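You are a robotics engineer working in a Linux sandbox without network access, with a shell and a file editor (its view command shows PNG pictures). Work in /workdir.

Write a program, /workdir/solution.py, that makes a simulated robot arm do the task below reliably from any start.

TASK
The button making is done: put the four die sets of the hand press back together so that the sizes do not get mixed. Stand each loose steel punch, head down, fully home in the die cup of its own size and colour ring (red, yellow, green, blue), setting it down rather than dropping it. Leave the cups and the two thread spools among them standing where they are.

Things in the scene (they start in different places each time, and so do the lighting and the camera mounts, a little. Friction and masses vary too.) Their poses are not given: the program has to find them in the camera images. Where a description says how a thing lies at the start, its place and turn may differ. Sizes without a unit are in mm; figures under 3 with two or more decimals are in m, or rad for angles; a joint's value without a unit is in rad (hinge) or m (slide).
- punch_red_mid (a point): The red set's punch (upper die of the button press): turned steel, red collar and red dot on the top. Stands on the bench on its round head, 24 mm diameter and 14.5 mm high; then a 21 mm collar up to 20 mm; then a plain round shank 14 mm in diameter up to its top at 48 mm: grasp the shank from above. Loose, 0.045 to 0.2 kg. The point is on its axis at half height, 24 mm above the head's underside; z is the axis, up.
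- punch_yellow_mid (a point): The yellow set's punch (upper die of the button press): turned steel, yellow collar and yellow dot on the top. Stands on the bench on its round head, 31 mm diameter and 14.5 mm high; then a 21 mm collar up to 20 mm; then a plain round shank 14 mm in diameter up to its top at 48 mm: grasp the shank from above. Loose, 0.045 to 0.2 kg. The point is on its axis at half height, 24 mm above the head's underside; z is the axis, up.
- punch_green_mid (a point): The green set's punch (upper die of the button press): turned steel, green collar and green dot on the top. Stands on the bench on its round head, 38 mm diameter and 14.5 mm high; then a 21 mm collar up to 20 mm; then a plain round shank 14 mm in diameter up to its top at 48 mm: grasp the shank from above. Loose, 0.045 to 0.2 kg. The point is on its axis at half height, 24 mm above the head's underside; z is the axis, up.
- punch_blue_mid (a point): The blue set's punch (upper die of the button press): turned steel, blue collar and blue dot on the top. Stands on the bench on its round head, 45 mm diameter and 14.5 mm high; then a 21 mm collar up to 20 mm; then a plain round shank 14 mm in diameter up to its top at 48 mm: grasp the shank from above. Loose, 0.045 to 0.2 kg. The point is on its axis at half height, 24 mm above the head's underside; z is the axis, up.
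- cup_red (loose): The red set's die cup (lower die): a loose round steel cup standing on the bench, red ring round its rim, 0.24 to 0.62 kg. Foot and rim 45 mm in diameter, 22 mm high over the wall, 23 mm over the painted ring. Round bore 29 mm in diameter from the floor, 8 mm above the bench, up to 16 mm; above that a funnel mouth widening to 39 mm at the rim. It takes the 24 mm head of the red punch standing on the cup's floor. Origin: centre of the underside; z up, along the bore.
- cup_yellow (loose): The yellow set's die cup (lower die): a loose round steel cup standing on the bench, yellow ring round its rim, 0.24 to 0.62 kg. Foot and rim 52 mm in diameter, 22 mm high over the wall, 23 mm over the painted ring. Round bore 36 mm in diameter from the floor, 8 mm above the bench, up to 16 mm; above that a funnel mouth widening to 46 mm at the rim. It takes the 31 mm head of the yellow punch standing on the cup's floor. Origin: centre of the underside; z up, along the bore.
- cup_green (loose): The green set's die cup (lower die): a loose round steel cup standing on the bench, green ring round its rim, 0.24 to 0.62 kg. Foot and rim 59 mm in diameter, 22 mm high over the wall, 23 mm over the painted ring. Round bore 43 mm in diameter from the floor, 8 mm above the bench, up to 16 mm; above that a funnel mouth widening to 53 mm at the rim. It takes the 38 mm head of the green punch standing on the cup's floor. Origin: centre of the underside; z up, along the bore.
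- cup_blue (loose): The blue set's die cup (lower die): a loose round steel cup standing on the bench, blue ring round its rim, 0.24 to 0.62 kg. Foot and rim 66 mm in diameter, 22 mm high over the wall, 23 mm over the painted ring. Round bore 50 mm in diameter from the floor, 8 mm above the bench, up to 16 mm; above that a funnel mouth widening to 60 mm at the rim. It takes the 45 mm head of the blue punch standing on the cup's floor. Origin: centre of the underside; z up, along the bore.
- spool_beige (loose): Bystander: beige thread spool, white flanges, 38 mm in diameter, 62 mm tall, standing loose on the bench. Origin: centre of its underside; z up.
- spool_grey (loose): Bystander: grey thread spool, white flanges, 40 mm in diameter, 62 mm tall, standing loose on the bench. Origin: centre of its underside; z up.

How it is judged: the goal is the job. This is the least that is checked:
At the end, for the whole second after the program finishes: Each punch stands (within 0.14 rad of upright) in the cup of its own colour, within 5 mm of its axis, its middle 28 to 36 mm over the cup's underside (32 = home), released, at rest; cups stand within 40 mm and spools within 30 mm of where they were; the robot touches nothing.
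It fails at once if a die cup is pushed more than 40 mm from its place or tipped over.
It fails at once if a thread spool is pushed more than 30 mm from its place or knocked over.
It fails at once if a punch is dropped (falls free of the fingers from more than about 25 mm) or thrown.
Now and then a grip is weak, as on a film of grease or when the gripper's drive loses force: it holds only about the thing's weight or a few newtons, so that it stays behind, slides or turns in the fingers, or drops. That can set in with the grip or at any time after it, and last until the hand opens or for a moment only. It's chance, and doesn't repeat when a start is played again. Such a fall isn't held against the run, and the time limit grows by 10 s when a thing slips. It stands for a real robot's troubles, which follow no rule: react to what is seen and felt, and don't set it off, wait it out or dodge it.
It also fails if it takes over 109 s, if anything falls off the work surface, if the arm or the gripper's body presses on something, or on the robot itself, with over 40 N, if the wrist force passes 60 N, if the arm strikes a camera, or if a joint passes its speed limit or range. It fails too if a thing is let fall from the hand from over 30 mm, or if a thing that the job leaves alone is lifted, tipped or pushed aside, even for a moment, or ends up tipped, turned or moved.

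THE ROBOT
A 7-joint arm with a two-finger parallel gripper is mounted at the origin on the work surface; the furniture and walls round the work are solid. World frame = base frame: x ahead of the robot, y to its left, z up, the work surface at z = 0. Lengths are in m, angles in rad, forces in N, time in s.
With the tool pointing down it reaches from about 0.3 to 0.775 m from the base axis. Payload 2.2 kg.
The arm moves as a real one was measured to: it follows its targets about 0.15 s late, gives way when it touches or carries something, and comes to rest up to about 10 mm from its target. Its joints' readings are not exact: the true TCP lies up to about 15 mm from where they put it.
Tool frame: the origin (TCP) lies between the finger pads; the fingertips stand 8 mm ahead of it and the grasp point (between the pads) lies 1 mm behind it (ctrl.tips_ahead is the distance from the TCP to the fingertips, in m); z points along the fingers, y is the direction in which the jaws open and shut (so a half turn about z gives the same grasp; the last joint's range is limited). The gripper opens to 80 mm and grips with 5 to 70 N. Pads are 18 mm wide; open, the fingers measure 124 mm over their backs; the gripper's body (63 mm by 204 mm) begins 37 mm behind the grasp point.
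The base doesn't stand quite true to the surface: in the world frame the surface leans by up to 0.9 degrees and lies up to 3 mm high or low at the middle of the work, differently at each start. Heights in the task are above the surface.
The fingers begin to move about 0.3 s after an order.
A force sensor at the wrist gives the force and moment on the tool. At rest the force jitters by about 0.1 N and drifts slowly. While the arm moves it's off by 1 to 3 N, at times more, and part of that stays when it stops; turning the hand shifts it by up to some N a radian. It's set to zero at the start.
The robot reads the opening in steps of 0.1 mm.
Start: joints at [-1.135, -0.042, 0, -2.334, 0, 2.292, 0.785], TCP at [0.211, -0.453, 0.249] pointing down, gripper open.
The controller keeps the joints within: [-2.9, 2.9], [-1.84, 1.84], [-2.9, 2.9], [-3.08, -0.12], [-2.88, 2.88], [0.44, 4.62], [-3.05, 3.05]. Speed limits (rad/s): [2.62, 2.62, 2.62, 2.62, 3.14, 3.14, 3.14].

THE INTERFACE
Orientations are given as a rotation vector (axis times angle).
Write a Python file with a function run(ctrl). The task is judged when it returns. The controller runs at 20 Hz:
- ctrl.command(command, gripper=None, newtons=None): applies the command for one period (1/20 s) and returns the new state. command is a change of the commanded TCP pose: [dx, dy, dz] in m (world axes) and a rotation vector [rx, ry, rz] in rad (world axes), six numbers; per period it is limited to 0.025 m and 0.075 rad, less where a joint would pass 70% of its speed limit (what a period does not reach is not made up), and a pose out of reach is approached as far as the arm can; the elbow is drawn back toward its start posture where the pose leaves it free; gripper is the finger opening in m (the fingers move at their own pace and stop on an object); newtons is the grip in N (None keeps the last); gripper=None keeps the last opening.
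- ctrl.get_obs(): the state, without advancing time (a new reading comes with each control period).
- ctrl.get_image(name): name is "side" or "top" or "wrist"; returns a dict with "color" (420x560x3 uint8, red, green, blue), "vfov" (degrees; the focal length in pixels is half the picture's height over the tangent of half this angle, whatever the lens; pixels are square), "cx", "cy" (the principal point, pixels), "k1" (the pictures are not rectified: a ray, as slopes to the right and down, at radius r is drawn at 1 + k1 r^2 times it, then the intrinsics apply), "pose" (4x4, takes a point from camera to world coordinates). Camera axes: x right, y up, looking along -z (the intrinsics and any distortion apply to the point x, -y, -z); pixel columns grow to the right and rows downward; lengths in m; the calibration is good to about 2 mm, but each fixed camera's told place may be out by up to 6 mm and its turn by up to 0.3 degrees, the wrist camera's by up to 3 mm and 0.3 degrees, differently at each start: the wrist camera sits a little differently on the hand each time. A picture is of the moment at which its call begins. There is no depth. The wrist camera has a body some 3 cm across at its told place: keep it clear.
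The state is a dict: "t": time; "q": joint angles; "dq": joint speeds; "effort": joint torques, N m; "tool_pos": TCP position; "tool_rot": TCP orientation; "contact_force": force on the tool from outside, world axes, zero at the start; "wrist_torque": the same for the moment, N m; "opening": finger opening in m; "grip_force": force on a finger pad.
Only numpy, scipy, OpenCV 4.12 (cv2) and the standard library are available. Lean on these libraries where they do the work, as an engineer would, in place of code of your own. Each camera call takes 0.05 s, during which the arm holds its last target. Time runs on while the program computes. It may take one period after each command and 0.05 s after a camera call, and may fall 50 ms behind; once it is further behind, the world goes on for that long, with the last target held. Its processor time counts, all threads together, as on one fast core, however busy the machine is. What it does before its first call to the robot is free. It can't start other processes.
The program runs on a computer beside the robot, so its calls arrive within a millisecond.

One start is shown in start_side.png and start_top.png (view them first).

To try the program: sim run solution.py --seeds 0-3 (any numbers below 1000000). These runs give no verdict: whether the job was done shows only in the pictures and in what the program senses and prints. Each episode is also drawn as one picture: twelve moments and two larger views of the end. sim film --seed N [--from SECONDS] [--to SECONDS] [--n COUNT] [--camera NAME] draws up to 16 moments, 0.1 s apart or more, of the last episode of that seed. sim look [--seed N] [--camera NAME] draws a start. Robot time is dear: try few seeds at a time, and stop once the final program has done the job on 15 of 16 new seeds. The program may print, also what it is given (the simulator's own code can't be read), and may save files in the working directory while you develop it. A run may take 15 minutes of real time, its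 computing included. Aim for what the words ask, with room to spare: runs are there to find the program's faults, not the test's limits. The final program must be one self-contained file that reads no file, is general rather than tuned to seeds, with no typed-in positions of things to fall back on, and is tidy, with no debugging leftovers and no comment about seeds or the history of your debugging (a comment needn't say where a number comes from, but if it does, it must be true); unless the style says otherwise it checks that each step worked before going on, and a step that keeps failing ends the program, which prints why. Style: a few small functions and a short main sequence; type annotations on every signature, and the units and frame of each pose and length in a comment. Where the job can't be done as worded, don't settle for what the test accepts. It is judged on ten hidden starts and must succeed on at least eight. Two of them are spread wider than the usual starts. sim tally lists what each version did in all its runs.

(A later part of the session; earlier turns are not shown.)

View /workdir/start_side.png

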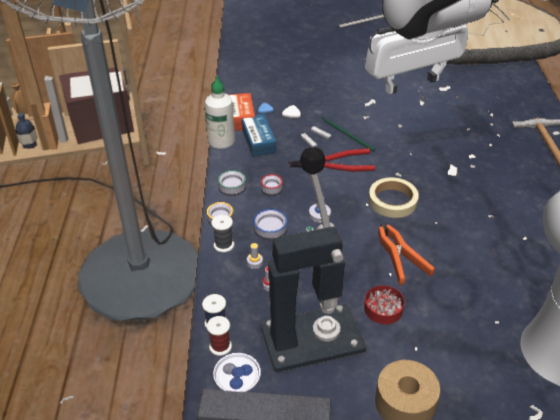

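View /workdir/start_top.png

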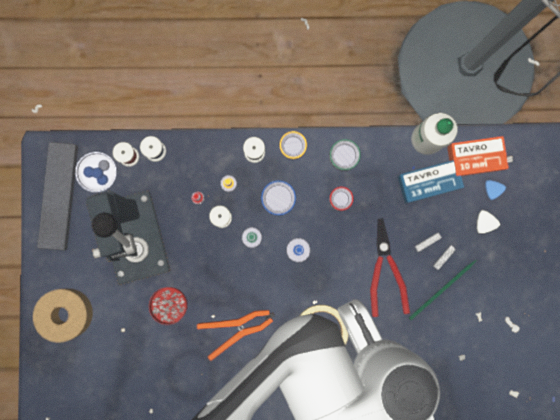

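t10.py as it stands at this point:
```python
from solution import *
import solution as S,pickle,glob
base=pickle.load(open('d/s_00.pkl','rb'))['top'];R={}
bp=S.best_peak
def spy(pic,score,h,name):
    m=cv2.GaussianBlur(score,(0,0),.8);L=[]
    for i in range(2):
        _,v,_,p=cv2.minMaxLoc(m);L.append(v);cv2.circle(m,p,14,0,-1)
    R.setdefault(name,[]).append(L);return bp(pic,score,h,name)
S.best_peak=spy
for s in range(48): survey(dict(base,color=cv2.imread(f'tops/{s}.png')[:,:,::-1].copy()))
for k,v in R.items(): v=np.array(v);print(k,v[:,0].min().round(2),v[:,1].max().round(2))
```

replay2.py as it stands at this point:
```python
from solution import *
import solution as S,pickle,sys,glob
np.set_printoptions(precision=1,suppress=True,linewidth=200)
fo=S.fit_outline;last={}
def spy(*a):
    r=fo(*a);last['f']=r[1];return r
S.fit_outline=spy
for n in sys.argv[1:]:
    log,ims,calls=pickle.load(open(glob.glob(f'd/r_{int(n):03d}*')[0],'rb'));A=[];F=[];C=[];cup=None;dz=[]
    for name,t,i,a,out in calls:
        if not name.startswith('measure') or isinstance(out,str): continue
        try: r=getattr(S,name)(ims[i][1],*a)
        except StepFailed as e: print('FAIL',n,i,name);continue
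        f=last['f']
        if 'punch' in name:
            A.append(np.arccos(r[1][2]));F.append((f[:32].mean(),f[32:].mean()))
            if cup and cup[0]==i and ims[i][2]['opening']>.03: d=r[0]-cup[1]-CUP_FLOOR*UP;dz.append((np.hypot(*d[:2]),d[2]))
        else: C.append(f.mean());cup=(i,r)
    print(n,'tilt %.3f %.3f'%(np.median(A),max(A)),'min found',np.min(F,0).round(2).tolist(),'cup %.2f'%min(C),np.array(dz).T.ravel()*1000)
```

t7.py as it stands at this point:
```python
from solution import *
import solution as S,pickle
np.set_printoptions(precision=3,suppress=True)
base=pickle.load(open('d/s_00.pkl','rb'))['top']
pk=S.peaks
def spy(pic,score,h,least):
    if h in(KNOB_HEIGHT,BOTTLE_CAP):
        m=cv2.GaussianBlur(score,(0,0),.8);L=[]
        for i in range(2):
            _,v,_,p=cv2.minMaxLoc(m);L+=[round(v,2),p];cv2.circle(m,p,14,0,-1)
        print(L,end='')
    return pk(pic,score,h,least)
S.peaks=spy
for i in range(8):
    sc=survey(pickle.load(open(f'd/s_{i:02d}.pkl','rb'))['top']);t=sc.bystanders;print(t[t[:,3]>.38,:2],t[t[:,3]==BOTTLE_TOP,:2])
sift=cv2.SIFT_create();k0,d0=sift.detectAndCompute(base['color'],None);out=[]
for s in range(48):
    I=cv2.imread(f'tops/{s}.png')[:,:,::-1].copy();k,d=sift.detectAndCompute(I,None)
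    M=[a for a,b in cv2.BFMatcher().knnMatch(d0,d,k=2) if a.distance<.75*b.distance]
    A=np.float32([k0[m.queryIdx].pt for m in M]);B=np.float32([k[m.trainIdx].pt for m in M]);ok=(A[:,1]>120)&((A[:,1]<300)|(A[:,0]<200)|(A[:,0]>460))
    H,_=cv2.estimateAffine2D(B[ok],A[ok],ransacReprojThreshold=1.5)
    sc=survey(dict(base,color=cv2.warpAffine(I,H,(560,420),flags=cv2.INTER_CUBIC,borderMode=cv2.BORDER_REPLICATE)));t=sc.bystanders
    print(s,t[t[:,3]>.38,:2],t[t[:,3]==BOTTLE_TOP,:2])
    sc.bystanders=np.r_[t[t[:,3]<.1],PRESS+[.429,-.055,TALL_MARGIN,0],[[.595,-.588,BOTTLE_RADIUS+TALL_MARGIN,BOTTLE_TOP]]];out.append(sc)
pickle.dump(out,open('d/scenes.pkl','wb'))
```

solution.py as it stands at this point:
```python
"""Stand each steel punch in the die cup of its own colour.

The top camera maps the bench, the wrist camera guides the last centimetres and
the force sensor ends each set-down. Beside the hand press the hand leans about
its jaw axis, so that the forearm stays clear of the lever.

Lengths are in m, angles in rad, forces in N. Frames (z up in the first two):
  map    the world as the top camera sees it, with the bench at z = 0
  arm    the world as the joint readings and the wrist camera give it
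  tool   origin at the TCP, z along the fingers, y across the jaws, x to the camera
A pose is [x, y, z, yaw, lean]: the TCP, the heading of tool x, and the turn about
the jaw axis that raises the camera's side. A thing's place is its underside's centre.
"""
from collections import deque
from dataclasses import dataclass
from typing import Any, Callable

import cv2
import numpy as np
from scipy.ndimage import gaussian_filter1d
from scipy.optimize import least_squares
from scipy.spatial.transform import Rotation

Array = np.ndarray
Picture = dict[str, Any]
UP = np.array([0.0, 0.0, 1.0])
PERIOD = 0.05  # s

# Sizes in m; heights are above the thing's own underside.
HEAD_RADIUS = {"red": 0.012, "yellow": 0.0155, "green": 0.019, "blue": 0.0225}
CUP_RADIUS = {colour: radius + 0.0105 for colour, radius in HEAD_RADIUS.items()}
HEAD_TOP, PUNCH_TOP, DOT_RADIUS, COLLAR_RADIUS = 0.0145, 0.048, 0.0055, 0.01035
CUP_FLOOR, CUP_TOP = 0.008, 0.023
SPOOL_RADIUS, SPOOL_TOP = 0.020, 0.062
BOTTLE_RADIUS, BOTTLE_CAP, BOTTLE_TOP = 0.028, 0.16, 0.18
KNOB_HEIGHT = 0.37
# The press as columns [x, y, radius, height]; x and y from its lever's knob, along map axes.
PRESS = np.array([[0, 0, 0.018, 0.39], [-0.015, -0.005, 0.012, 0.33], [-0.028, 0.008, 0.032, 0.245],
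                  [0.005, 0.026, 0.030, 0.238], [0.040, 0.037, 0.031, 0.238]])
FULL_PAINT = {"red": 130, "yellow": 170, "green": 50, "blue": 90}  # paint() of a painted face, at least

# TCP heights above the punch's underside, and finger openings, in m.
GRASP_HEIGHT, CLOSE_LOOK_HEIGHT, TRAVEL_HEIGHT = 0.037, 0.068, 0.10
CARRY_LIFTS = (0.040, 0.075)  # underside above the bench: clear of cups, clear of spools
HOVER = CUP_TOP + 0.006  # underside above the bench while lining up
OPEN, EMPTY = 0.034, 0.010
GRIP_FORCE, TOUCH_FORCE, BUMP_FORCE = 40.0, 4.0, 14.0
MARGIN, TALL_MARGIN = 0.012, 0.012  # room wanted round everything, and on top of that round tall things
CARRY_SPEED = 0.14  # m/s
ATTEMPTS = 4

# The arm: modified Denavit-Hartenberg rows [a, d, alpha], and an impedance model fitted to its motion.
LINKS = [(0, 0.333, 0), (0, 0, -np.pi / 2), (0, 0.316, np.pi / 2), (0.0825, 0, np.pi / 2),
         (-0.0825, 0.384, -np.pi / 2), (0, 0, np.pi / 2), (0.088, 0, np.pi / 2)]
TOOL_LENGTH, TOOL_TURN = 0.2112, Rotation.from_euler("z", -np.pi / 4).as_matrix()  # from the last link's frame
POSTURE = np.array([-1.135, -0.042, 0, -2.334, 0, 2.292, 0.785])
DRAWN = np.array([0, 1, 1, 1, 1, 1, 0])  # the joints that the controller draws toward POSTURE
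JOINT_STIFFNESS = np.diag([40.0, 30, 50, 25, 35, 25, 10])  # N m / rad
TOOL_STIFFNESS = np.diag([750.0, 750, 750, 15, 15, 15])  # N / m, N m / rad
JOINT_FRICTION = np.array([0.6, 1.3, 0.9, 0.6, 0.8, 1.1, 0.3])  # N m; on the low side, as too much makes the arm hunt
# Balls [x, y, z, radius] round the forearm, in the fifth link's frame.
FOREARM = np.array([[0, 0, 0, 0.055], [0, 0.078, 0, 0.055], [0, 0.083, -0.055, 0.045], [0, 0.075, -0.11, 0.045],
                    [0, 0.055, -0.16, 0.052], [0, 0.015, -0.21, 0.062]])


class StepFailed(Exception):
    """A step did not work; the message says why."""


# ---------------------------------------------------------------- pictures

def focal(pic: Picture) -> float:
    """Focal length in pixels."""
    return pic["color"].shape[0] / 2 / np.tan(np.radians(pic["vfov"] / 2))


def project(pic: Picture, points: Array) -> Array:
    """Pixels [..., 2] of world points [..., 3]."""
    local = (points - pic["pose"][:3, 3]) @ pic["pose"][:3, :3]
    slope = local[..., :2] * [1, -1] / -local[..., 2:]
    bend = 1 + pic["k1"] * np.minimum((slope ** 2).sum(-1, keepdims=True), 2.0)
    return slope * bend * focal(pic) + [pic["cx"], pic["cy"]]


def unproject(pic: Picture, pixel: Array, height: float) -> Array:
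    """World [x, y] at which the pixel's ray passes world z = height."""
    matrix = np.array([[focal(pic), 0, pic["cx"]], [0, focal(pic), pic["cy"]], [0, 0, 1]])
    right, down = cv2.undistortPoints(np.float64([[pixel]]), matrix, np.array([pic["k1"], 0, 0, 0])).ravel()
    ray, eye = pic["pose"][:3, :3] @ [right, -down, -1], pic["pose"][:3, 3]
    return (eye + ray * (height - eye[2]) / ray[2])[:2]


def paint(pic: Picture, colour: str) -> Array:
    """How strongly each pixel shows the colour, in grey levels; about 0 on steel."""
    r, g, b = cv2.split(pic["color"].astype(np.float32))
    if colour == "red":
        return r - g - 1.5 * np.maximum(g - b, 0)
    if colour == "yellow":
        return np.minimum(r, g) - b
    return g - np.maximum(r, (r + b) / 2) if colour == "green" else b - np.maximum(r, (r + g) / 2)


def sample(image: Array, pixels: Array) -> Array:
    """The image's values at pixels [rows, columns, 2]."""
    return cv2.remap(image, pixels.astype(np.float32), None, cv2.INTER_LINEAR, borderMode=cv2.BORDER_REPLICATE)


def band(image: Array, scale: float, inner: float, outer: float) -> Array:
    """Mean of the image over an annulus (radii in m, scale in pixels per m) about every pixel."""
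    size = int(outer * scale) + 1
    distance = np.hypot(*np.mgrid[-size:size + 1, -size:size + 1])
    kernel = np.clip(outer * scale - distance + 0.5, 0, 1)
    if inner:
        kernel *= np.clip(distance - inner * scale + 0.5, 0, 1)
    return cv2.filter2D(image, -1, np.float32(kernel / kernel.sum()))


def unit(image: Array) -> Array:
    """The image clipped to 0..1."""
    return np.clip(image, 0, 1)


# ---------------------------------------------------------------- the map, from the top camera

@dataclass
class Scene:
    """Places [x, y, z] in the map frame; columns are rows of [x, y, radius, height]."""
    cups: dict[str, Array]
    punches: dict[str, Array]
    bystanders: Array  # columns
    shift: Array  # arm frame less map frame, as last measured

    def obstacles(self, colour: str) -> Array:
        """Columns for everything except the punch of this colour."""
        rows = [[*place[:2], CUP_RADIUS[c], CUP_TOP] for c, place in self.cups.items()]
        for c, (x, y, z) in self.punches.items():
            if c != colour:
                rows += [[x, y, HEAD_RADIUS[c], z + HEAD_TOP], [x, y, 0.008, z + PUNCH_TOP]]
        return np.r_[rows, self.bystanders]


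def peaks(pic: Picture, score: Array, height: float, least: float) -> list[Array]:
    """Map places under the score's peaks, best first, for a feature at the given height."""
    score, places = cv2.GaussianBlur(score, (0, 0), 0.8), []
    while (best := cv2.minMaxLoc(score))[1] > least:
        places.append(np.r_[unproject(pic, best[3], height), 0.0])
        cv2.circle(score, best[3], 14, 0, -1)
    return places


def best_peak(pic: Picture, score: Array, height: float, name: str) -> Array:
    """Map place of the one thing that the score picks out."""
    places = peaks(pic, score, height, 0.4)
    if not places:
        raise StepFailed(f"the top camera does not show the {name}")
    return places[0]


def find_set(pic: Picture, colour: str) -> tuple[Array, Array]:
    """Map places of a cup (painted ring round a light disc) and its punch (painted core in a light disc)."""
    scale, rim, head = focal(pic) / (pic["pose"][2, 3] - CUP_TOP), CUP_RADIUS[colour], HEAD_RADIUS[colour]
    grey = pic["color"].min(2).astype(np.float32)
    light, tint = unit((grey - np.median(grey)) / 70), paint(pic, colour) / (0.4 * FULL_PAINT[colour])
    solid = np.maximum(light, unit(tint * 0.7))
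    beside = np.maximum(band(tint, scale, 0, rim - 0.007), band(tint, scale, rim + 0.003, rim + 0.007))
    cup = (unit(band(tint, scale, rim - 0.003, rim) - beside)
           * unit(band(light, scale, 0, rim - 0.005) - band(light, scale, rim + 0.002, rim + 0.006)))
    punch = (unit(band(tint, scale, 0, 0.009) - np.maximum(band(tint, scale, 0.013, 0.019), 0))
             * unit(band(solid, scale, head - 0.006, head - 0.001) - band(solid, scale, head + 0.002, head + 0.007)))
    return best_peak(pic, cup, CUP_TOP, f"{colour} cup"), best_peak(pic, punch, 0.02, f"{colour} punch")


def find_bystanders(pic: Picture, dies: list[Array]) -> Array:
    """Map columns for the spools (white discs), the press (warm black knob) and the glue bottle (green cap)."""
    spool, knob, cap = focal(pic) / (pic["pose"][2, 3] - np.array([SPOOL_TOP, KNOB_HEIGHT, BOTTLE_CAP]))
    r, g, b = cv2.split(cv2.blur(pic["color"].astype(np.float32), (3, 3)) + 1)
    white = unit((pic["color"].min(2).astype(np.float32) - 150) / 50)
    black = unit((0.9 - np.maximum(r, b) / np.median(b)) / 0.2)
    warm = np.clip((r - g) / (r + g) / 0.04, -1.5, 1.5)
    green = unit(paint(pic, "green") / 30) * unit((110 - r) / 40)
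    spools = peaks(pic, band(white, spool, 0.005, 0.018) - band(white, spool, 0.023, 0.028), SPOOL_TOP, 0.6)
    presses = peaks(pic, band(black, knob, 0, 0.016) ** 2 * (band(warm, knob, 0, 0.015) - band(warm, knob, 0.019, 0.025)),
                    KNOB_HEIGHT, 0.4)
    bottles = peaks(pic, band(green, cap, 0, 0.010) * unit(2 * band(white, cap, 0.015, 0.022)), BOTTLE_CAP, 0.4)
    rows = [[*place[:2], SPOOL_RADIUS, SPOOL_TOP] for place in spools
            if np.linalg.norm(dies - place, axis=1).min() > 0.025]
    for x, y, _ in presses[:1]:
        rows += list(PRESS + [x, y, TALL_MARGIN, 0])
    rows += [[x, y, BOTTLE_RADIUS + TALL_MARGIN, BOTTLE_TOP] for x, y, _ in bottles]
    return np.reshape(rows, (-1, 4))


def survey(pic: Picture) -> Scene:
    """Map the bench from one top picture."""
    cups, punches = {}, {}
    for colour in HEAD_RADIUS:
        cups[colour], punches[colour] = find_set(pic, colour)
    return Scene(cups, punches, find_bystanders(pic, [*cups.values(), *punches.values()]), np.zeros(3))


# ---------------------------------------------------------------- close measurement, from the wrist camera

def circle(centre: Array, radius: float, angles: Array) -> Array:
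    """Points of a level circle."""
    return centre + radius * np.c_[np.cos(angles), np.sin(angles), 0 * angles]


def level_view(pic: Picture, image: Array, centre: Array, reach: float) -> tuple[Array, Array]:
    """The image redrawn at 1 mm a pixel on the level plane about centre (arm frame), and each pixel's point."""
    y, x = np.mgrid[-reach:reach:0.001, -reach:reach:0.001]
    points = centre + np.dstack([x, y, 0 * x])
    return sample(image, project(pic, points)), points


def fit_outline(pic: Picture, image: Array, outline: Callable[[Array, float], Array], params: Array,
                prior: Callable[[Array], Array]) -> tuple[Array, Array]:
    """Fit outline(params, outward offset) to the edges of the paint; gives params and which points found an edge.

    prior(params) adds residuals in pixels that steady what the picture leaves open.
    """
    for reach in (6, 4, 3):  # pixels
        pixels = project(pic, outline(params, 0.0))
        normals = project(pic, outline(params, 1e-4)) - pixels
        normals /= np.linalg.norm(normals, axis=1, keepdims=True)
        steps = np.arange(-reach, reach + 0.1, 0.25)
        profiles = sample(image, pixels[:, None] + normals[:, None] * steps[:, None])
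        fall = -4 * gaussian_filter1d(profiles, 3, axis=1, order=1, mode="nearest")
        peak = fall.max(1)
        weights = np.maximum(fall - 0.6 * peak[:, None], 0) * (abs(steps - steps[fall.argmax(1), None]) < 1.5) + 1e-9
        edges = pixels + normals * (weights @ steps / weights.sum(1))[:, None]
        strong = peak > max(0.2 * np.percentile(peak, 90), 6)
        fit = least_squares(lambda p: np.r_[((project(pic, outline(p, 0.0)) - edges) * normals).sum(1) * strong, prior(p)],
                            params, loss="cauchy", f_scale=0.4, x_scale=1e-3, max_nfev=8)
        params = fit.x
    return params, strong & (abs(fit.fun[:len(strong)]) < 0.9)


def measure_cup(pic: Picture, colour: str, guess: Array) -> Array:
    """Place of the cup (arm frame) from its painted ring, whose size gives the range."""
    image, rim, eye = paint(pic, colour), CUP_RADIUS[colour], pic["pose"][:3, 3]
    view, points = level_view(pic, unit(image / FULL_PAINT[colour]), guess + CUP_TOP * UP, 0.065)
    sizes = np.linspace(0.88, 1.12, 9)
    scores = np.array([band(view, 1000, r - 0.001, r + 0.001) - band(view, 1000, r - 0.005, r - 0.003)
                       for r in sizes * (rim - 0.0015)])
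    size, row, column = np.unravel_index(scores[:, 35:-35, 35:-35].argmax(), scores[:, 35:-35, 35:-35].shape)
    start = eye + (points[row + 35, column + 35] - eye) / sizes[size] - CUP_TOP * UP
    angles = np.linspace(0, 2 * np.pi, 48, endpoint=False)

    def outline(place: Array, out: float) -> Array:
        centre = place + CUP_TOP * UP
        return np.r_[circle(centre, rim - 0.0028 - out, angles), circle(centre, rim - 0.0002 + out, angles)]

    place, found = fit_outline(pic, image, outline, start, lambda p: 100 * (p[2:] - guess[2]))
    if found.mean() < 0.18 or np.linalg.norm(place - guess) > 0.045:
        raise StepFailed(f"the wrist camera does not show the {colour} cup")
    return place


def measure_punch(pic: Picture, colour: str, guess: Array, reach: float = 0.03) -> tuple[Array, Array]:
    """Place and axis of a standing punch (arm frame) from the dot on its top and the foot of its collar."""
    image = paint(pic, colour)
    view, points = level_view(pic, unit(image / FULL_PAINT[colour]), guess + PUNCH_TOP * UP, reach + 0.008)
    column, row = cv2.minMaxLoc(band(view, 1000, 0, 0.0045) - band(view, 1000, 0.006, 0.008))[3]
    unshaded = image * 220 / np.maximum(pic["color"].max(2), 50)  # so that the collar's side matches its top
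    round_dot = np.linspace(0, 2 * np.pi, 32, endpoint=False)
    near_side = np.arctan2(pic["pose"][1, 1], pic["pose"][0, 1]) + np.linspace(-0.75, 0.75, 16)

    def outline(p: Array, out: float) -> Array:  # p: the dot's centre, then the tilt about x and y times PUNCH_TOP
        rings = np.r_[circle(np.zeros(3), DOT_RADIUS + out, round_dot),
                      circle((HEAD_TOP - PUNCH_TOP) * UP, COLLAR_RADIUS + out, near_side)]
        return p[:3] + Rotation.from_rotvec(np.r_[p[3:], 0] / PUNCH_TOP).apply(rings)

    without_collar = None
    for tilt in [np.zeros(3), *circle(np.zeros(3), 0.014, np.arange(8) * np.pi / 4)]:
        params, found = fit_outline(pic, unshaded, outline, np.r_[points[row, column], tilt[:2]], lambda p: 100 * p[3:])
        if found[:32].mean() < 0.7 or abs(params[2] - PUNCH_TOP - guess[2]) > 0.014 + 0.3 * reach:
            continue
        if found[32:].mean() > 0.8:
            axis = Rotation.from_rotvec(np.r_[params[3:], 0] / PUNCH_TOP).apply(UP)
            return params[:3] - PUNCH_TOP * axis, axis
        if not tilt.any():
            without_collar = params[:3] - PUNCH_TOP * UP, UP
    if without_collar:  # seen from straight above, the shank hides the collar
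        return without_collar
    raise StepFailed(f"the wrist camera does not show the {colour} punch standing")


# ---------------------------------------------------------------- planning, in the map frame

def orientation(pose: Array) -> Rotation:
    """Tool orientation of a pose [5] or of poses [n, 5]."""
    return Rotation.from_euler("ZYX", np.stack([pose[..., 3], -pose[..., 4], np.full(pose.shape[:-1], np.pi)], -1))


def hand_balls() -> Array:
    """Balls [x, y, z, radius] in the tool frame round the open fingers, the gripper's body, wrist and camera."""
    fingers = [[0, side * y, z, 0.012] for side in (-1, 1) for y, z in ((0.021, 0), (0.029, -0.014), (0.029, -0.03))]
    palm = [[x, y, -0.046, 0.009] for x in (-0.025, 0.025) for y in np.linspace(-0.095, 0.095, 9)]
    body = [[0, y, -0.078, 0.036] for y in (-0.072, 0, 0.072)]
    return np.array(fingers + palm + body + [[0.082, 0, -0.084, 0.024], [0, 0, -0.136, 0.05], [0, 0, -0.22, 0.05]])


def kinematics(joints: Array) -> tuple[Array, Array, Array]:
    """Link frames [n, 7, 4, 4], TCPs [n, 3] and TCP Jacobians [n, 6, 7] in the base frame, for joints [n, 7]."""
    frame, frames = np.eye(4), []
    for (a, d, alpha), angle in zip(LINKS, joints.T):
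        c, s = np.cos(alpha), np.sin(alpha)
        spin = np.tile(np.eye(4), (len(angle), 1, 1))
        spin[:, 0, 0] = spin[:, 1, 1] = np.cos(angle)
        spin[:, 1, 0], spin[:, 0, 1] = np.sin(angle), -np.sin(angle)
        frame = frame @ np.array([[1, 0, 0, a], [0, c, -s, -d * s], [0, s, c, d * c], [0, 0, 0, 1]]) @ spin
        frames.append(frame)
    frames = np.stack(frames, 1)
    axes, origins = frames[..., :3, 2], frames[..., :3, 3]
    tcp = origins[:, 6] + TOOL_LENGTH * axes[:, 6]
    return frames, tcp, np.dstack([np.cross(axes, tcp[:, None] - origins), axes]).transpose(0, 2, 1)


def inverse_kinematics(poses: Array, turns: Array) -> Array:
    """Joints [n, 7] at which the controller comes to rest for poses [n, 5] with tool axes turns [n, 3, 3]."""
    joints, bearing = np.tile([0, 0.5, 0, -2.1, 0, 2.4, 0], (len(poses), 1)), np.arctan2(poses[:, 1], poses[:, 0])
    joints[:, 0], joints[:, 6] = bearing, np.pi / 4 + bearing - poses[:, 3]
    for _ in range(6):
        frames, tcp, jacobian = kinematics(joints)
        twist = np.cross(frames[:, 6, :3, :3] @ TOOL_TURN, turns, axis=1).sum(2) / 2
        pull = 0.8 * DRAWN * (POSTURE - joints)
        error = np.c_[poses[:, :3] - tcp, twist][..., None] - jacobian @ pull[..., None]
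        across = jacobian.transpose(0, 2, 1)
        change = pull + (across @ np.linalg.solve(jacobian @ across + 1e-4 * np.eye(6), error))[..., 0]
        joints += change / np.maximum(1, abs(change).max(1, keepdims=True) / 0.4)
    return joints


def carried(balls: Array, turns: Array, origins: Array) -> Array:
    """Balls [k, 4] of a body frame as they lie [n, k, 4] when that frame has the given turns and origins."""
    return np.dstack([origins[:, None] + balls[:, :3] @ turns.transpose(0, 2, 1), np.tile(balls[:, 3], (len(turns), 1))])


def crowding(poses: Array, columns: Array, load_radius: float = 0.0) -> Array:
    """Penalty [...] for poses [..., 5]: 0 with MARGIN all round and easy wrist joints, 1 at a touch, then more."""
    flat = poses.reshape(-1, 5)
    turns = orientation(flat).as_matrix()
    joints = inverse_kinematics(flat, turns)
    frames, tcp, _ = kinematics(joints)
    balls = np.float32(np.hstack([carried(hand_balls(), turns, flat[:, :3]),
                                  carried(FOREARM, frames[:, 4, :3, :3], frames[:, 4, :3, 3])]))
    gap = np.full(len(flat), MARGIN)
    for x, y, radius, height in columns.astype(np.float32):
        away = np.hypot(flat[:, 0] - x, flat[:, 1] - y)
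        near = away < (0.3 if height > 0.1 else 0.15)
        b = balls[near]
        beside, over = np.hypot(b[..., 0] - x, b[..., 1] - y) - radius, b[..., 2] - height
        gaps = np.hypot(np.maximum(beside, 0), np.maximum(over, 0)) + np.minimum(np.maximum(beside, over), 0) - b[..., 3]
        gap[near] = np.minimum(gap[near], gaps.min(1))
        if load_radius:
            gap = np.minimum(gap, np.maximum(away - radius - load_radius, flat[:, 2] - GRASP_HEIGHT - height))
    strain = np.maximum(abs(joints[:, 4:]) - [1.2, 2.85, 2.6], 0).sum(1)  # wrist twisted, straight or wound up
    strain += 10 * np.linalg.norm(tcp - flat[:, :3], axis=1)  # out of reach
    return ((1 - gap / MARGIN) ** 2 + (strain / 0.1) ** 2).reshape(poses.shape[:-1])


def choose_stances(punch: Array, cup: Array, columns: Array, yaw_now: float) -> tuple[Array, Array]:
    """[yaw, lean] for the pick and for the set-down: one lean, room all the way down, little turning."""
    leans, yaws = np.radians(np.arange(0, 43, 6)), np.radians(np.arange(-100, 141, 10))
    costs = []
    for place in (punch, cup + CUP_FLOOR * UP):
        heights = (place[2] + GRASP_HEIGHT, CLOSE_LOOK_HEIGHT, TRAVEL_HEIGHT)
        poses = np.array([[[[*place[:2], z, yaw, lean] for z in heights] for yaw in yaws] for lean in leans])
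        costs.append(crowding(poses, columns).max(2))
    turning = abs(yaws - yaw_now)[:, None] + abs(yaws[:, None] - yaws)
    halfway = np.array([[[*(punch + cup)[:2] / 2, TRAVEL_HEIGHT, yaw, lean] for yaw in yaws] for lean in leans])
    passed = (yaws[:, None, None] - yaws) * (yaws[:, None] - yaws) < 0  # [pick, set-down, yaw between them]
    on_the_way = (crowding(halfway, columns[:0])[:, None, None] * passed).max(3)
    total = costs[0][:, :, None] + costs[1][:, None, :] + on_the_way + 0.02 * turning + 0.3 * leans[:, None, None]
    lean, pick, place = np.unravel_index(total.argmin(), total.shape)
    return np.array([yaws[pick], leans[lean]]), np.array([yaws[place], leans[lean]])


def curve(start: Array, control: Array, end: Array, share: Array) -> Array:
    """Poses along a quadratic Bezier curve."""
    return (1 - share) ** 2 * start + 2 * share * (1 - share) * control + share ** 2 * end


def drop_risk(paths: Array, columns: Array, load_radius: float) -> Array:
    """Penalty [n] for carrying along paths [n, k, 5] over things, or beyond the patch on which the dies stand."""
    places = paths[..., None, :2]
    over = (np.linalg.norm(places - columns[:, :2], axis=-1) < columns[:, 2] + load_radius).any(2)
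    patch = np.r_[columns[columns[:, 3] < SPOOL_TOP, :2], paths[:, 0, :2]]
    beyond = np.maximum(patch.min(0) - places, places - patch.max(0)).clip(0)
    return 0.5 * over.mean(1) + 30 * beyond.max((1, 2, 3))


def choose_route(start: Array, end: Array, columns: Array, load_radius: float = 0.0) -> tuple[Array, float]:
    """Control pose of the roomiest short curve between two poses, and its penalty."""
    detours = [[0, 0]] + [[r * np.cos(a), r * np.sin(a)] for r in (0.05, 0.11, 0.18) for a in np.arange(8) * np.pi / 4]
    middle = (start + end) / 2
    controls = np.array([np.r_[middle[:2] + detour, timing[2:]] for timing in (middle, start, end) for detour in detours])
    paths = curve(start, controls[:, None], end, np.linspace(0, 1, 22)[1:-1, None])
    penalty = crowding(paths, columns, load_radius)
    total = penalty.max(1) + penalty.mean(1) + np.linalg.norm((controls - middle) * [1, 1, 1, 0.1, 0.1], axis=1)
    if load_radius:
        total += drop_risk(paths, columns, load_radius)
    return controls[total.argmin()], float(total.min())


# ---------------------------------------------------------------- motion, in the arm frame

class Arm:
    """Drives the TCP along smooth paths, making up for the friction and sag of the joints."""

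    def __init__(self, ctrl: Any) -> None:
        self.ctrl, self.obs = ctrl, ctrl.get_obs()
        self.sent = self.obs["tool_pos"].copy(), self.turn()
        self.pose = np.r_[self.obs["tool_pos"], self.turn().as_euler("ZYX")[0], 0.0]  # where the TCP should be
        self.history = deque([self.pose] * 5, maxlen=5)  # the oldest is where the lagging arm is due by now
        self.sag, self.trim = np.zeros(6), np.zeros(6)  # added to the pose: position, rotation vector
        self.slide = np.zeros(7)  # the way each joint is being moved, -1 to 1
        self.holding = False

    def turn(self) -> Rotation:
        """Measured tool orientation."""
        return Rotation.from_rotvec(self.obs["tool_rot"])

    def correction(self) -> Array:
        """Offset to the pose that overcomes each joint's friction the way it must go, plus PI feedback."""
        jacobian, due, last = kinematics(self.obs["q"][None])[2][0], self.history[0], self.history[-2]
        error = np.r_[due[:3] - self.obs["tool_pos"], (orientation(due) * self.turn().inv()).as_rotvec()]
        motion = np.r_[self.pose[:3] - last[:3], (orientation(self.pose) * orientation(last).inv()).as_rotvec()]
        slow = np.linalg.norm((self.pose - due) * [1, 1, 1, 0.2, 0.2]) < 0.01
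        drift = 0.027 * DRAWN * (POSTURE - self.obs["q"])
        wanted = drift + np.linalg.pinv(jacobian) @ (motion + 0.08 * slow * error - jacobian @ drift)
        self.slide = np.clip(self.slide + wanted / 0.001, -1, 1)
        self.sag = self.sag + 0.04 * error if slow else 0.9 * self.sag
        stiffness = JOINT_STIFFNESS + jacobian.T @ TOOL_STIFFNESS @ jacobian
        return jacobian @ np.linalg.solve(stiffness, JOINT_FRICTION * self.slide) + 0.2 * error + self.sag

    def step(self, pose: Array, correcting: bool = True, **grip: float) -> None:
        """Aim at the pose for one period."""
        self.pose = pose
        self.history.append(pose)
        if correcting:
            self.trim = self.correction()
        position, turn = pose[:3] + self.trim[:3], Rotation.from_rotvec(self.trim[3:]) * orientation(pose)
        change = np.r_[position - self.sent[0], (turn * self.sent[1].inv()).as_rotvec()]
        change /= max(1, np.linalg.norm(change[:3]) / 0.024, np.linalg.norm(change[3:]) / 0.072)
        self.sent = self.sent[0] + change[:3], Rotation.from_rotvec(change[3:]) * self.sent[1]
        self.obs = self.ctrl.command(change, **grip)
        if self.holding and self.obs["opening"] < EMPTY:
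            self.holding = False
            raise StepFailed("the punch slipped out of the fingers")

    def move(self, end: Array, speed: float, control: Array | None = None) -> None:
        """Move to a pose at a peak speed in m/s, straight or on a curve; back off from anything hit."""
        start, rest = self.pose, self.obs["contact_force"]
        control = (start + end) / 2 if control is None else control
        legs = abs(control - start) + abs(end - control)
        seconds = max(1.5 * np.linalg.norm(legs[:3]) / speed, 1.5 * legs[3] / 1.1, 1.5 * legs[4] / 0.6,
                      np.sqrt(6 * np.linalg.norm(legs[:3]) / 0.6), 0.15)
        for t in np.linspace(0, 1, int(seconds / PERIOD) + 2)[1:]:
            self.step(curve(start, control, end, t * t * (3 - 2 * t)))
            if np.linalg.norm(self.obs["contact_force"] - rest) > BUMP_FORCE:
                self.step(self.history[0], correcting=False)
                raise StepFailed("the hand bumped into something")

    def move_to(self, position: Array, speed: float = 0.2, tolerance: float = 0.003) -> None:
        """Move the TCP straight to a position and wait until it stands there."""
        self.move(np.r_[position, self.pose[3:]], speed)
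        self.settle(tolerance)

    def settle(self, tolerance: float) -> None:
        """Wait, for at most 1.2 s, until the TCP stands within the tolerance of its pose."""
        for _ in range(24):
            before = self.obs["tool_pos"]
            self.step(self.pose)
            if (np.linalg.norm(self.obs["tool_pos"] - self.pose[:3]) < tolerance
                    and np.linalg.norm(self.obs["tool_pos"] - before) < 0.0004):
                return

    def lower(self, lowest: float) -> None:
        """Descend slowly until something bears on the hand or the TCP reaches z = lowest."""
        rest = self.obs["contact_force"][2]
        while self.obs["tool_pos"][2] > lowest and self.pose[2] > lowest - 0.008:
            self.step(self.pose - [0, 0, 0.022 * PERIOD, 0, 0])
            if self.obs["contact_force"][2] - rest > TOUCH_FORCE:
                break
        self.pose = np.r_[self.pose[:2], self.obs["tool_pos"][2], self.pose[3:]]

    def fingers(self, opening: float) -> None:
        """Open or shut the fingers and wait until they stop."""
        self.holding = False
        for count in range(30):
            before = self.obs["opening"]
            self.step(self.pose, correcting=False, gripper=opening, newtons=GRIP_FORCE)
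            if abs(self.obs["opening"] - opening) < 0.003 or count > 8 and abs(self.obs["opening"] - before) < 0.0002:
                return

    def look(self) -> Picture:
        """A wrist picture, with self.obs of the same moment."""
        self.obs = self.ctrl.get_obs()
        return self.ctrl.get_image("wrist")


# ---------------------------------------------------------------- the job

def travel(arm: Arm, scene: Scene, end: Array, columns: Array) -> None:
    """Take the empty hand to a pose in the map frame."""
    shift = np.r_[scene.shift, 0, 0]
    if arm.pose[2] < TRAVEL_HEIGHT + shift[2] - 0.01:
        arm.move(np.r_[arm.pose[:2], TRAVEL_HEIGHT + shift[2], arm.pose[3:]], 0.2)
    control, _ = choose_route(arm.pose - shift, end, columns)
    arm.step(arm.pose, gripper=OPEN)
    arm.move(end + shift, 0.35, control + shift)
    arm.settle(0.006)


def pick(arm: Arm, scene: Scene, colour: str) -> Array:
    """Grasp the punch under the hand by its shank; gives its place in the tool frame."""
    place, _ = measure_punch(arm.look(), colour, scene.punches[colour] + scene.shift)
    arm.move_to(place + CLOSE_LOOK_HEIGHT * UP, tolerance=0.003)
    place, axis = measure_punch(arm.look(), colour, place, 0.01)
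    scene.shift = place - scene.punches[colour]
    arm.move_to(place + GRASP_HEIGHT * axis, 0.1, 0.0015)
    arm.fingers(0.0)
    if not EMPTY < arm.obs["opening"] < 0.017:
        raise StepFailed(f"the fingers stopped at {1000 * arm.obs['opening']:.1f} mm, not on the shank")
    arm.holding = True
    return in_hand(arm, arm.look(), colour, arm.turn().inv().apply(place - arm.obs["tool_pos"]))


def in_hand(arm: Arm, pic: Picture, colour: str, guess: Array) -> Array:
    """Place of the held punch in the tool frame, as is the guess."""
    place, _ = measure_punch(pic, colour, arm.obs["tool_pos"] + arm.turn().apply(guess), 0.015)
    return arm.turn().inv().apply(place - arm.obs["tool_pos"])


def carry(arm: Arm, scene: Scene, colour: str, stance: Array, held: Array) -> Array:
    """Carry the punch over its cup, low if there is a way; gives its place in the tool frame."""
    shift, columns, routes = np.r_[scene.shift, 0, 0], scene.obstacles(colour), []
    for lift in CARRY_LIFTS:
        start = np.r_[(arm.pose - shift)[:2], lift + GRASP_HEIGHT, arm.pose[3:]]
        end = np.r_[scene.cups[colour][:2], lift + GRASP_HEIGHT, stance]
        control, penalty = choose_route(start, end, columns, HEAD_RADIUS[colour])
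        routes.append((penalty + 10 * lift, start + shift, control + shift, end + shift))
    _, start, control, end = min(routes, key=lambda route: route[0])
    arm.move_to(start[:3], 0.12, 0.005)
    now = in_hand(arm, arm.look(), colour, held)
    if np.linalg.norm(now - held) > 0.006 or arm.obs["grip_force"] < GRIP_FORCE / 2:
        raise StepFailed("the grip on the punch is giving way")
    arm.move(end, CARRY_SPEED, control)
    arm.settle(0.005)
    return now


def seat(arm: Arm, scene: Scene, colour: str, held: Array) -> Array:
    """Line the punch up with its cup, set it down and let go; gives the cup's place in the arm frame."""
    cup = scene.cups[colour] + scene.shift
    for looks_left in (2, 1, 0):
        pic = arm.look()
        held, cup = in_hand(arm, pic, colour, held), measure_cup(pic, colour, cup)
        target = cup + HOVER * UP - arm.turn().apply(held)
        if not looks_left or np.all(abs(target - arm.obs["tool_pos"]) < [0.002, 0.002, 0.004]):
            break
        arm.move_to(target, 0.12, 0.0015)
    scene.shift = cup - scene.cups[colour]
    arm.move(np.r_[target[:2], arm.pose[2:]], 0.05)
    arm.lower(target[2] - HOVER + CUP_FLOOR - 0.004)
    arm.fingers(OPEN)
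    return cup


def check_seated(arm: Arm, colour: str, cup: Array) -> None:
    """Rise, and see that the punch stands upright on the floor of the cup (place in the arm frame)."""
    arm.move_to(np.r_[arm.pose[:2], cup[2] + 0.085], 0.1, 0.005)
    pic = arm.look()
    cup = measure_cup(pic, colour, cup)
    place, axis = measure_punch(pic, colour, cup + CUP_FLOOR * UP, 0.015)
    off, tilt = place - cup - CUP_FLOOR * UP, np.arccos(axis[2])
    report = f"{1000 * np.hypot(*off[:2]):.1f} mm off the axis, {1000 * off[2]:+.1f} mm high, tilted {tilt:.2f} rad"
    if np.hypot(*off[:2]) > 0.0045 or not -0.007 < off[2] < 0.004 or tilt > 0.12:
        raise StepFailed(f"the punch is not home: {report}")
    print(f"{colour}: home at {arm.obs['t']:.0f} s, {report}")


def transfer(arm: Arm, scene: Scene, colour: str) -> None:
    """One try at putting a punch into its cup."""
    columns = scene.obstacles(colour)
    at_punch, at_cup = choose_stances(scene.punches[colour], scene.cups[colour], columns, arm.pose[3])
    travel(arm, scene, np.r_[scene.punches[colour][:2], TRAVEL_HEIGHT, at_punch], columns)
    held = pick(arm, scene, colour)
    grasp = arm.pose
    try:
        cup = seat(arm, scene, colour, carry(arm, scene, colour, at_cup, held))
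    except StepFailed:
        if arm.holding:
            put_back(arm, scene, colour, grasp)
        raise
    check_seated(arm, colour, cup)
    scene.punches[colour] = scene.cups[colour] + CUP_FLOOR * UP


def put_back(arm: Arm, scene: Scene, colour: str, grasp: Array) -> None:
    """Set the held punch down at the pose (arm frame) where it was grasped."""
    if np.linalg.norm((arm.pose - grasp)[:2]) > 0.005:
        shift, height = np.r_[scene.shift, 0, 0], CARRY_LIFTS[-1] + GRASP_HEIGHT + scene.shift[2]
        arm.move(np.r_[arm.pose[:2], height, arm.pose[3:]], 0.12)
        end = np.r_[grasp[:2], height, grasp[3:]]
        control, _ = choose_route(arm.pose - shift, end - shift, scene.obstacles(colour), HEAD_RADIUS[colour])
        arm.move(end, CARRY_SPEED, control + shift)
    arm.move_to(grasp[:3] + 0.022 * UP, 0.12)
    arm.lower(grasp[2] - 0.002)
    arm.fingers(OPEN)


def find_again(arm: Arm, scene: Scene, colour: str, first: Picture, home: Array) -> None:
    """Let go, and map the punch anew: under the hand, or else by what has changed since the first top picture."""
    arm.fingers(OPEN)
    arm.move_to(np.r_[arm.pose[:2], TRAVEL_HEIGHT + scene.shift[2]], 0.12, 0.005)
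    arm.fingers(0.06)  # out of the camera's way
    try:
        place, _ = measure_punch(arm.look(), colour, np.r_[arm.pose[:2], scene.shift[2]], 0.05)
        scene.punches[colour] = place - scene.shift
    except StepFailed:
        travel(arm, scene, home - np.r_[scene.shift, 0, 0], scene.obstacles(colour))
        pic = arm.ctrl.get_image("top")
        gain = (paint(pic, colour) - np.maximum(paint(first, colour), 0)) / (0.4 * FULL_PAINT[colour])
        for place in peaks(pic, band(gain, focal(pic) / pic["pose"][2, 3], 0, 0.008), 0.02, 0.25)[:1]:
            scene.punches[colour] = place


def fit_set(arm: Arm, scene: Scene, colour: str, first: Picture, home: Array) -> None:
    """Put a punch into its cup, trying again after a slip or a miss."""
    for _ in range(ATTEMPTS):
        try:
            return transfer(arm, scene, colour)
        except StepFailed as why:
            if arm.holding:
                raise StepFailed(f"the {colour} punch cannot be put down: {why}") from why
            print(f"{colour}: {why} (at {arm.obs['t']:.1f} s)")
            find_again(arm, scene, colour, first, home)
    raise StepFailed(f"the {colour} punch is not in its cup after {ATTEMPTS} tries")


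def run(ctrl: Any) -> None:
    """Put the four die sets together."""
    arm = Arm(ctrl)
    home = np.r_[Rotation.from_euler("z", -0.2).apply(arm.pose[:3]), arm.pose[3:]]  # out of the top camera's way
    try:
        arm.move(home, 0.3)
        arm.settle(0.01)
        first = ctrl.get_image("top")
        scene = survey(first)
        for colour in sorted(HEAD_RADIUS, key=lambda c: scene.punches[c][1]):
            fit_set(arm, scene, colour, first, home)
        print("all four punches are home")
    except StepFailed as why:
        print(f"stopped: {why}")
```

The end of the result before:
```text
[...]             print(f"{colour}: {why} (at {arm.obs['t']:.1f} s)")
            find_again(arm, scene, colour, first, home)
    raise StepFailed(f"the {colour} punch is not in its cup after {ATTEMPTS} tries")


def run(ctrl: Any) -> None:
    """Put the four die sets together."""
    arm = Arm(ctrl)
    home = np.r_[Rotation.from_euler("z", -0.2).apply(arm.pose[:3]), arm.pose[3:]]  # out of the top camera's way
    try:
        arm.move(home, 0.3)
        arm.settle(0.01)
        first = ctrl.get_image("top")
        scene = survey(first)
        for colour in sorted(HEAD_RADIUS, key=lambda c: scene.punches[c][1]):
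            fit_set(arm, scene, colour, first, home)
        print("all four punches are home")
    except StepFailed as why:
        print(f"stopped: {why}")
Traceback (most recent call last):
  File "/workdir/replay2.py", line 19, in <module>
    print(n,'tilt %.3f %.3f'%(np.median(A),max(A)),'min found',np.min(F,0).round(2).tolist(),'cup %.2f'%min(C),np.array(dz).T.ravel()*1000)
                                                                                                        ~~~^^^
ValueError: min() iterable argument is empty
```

```bash
cd /workdir; python3 - <<'E'
s=open('solution.py').read()
def sub(a,b):
    global s
    assert a in s,a
    s=s.replace(a,b)
sub('''    solid = np.maximum(light, unit(tint * 0.7))
    beside = np.maximum(band(tint, scale, 0, rim - 0.007), band(tint, scale, rim + 0.003, rim + 0.007))
''','''    solid = np.maximum(light, unit(tint - 0.5))
    beside = (band(tint, scale, 0, rim - 0.007).clip(0) + band(tint, scale, rim + 0.003, rim + 0.007).clip(0)) / 2
''')
sub('''    arm.holding = True
    return in_hand(arm, arm.look(), colour, arm.turn().inv().apply(place - arm.obs["tool_pos"]))
''','''    held = in_hand(arm, arm.look(), colour, arm.turn().inv().apply(place - arm.obs["tool_pos"]))
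    arm.holding = True
    return held
''')
sub('''    arm.lower(target[2] - HOVER + CUP_FLOOR - 0.004)
    arm.fingers(OPEN)
    return cup
''','''    seated = target[2] - HOVER + CUP_FLOOR  # TCP height with the punch on the cup's floor
    for _ in range(2):
        arm.lower(seated - 0.004)
        if arm.pose[2] < seated + 0.006:
            arm.fingers(OPEN)
            return cup
    raise StepFailed("the punch stopped short of the cup's floor")
''')
sub('''    presses = peaks(pic, band(black, knob, 0, 0.016) ** 2 * (band(warm, knob, 0, 0.015) - band(warm, knob, 0.019, 0.025)),
                    KNOB_HEIGHT, 0.4)
''','''    warmer = band(warm, knob, 0, 0.015) - band(warm, knob, 0.019, 0.025)
    presses = peaks(pic, band(black, knob, 0, 0.016) ** 2 * warmer, KNOB_HEIGHT, 0.4)
''')
sub('''        fit = least_squares(lambda p: np.r_[((project(pic, outline(p, 0.0)) - edges) * normals).sum(1) * strong, prior(p)],
                            params, loss''','''        fit = least_squares(
            lambda p: np.r_[((project(pic, outline(p, 0.0)) - edges) * normals).sum(1) * strong, prior(p)],
            params, loss''')
sub('''    return np.dstack([origins[:, None] + balls[:, :3] @ turns.transpose(0, 2, 1), np.tile(balls[:, 3], (len(turns), 1))])
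''','''    centres = origins[:, None] + balls[:, :3] @ turns.transpose(0, 2, 1)
    return np.dstack([centres, np.tile(balls[:, 3], (len(turns), 1))])
''')
sub('''        gaps = np.hypot(np.maximum(beside, 0), np.maximum(over, 0)) + np.minimum(np.maximum(beside, over), 0) - b[..., 3]
''','''        gaps = np.hypot(beside.clip(0), over.clip(0)) + np.maximum(beside, over).clip(None, 0) - b[..., 3]
''')
sub('''    controls = np.array([np.r_[middle[:2] + detour, timing[2:]] for timing in (middle, start, end) for detour in detours])
''','''    controls = np.array([np.r_[middle[:2] + detour, rest[2:]] for rest in (middle, start, end) for detour in detours])
''')
sub("# paint() of a painted face, at least","# paint() that counts as fully painted")
sub('''    """Grasp the punch under the hand by its shank; gives its place in the tool frame."""''','''    """Grasp the punch under the hand by its shank; gives its place in the tool frame."""''')
sub('''"""Carry the punch over its cup, low if there is a way; gives its place in the tool frame."""''','''"""Carry the punch over its cup to [yaw, lean], low if there is a way; held and the result: its tool-frame place."""''')
sub('''"""Line the punch up with its cup, set it down and let go; gives the cup's place in the arm frame."""''','''"""Line up the punch (held: its tool-frame place), set it down and let go; gives the cup's arm-frame place."""''')
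sub('''    """Put a punch into its cup, trying again after a slip or a miss."""''','''    """Put a punch into its cup, trying again after a slip or a miss; first was taken at home (arm-frame pose)."""''')
sub('''"""Let go, and map the punch anew: under the hand, or else by what has changed since the first top picture."""''','''"""Let go and map the punch anew: under the hand, or from home (arm-frame pose) by the change since first."""''')
sub("GRASP_HEIGHT, CLOSE_LOOK_HEIGHT, TRAVEL_HEIGHT = 0.037, 0.068, 0.10\n","GRASP_HEIGHT, CLOSE_LOOK_HEIGHT, TRAVEL_HEIGHT = 0.037, 0.068, 0.10  # TCP above the punch's underside\n")
sub("# TCP heights above the punch's underside, and finger openings, in m.\n","# How the job is done; lengths in m.\n")
sub("OPEN, EMPTY = 0.034, 0.010\n","OPEN, EMPTY = 0.034, 0.010  # finger openings\n")
sub("= 40.0, 4.0, 14.0\n","= 40.0, 4.0, 14.0  # N\n")
open('solution.py','w').write(s)
E
awk 'length>120{print FILENAME": "FNR" "length}' solution.py; python3 t10.py; sed -i "s/min(C)/min(C+[1])/" replay2.py; python3 replay2.py 15 17 18 12 10 5; python3 t7.py | awk '{print $NF}' | wc -l; python3 - <<'E'
import pickle
from solution import *
print([int((s.bystanders[:,3]==SPOOL_TOP).__and__((s.bystanders[:,0]>.28)&(s.bystanders[:,1]>-.55)).sum()) for s in pickle.load(open('d/scenes.pkl','rb'))])
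E
```

```text
red cup 0.77 0.21
red punch 0.65 0.42
yellow cup 0.71 0.09
yellow punch 0.72 0.13
green cup 0.56 0.14
green punch 0.8 0.38
blue cup 0.52 0.27
blue punch 0.82 0.32
FAIL 15 5 measure_punch
FAIL 15 6 measure_punch
15 tilt 0.016 0.018 min found [1.0, 1.0] cup 1.00 []
17 tilt 0.031 0.038 min found [1.0, 1.0] cup 0.66 [ 0.5  1.5 -0.8 -1.9]
FAIL 18 49 measure_punch
FAIL 18 50 measure_punch
18 tilt 0.030 0.038 min found [1.0, 1.0] cup 0.65 [ 0.6  1.9  1.5 -0.4 -2.5 -0.6]
12 tilt 0.019 0.031 min found [1.0, 1.0] cup 0.50 [ 0.7  0.4  0.3  0.4 -0.8 -1.7 -1.2 -1.5]
10 tilt 0.030 0.037 min found [1.0, 1.0] cup 0.52 [ 0.9  2.3  1.8  2.  -2.2 -2.5 -1.5 -1.4]
5 tilt 0.029 0.042 min found [1.0, 1.0] cup 0.47 [ 0.7  1.8  1.6  0.9 -1.1 -2.9 -2.1 -1.4]
56
[4, 4, 4, 4, 4, 4, 4, 4, 4, 4, 4, 4, 4, 4, 4, 4, 4, 4, 4, 4, 4, 4, 4, 4, 4, 4, 4, 4, 4, 4, 4, 4, 4, 4, 4, 4, 4, 4, 4, 4, 4, 4, 4, 4, 4, 4, 4, 4]
```

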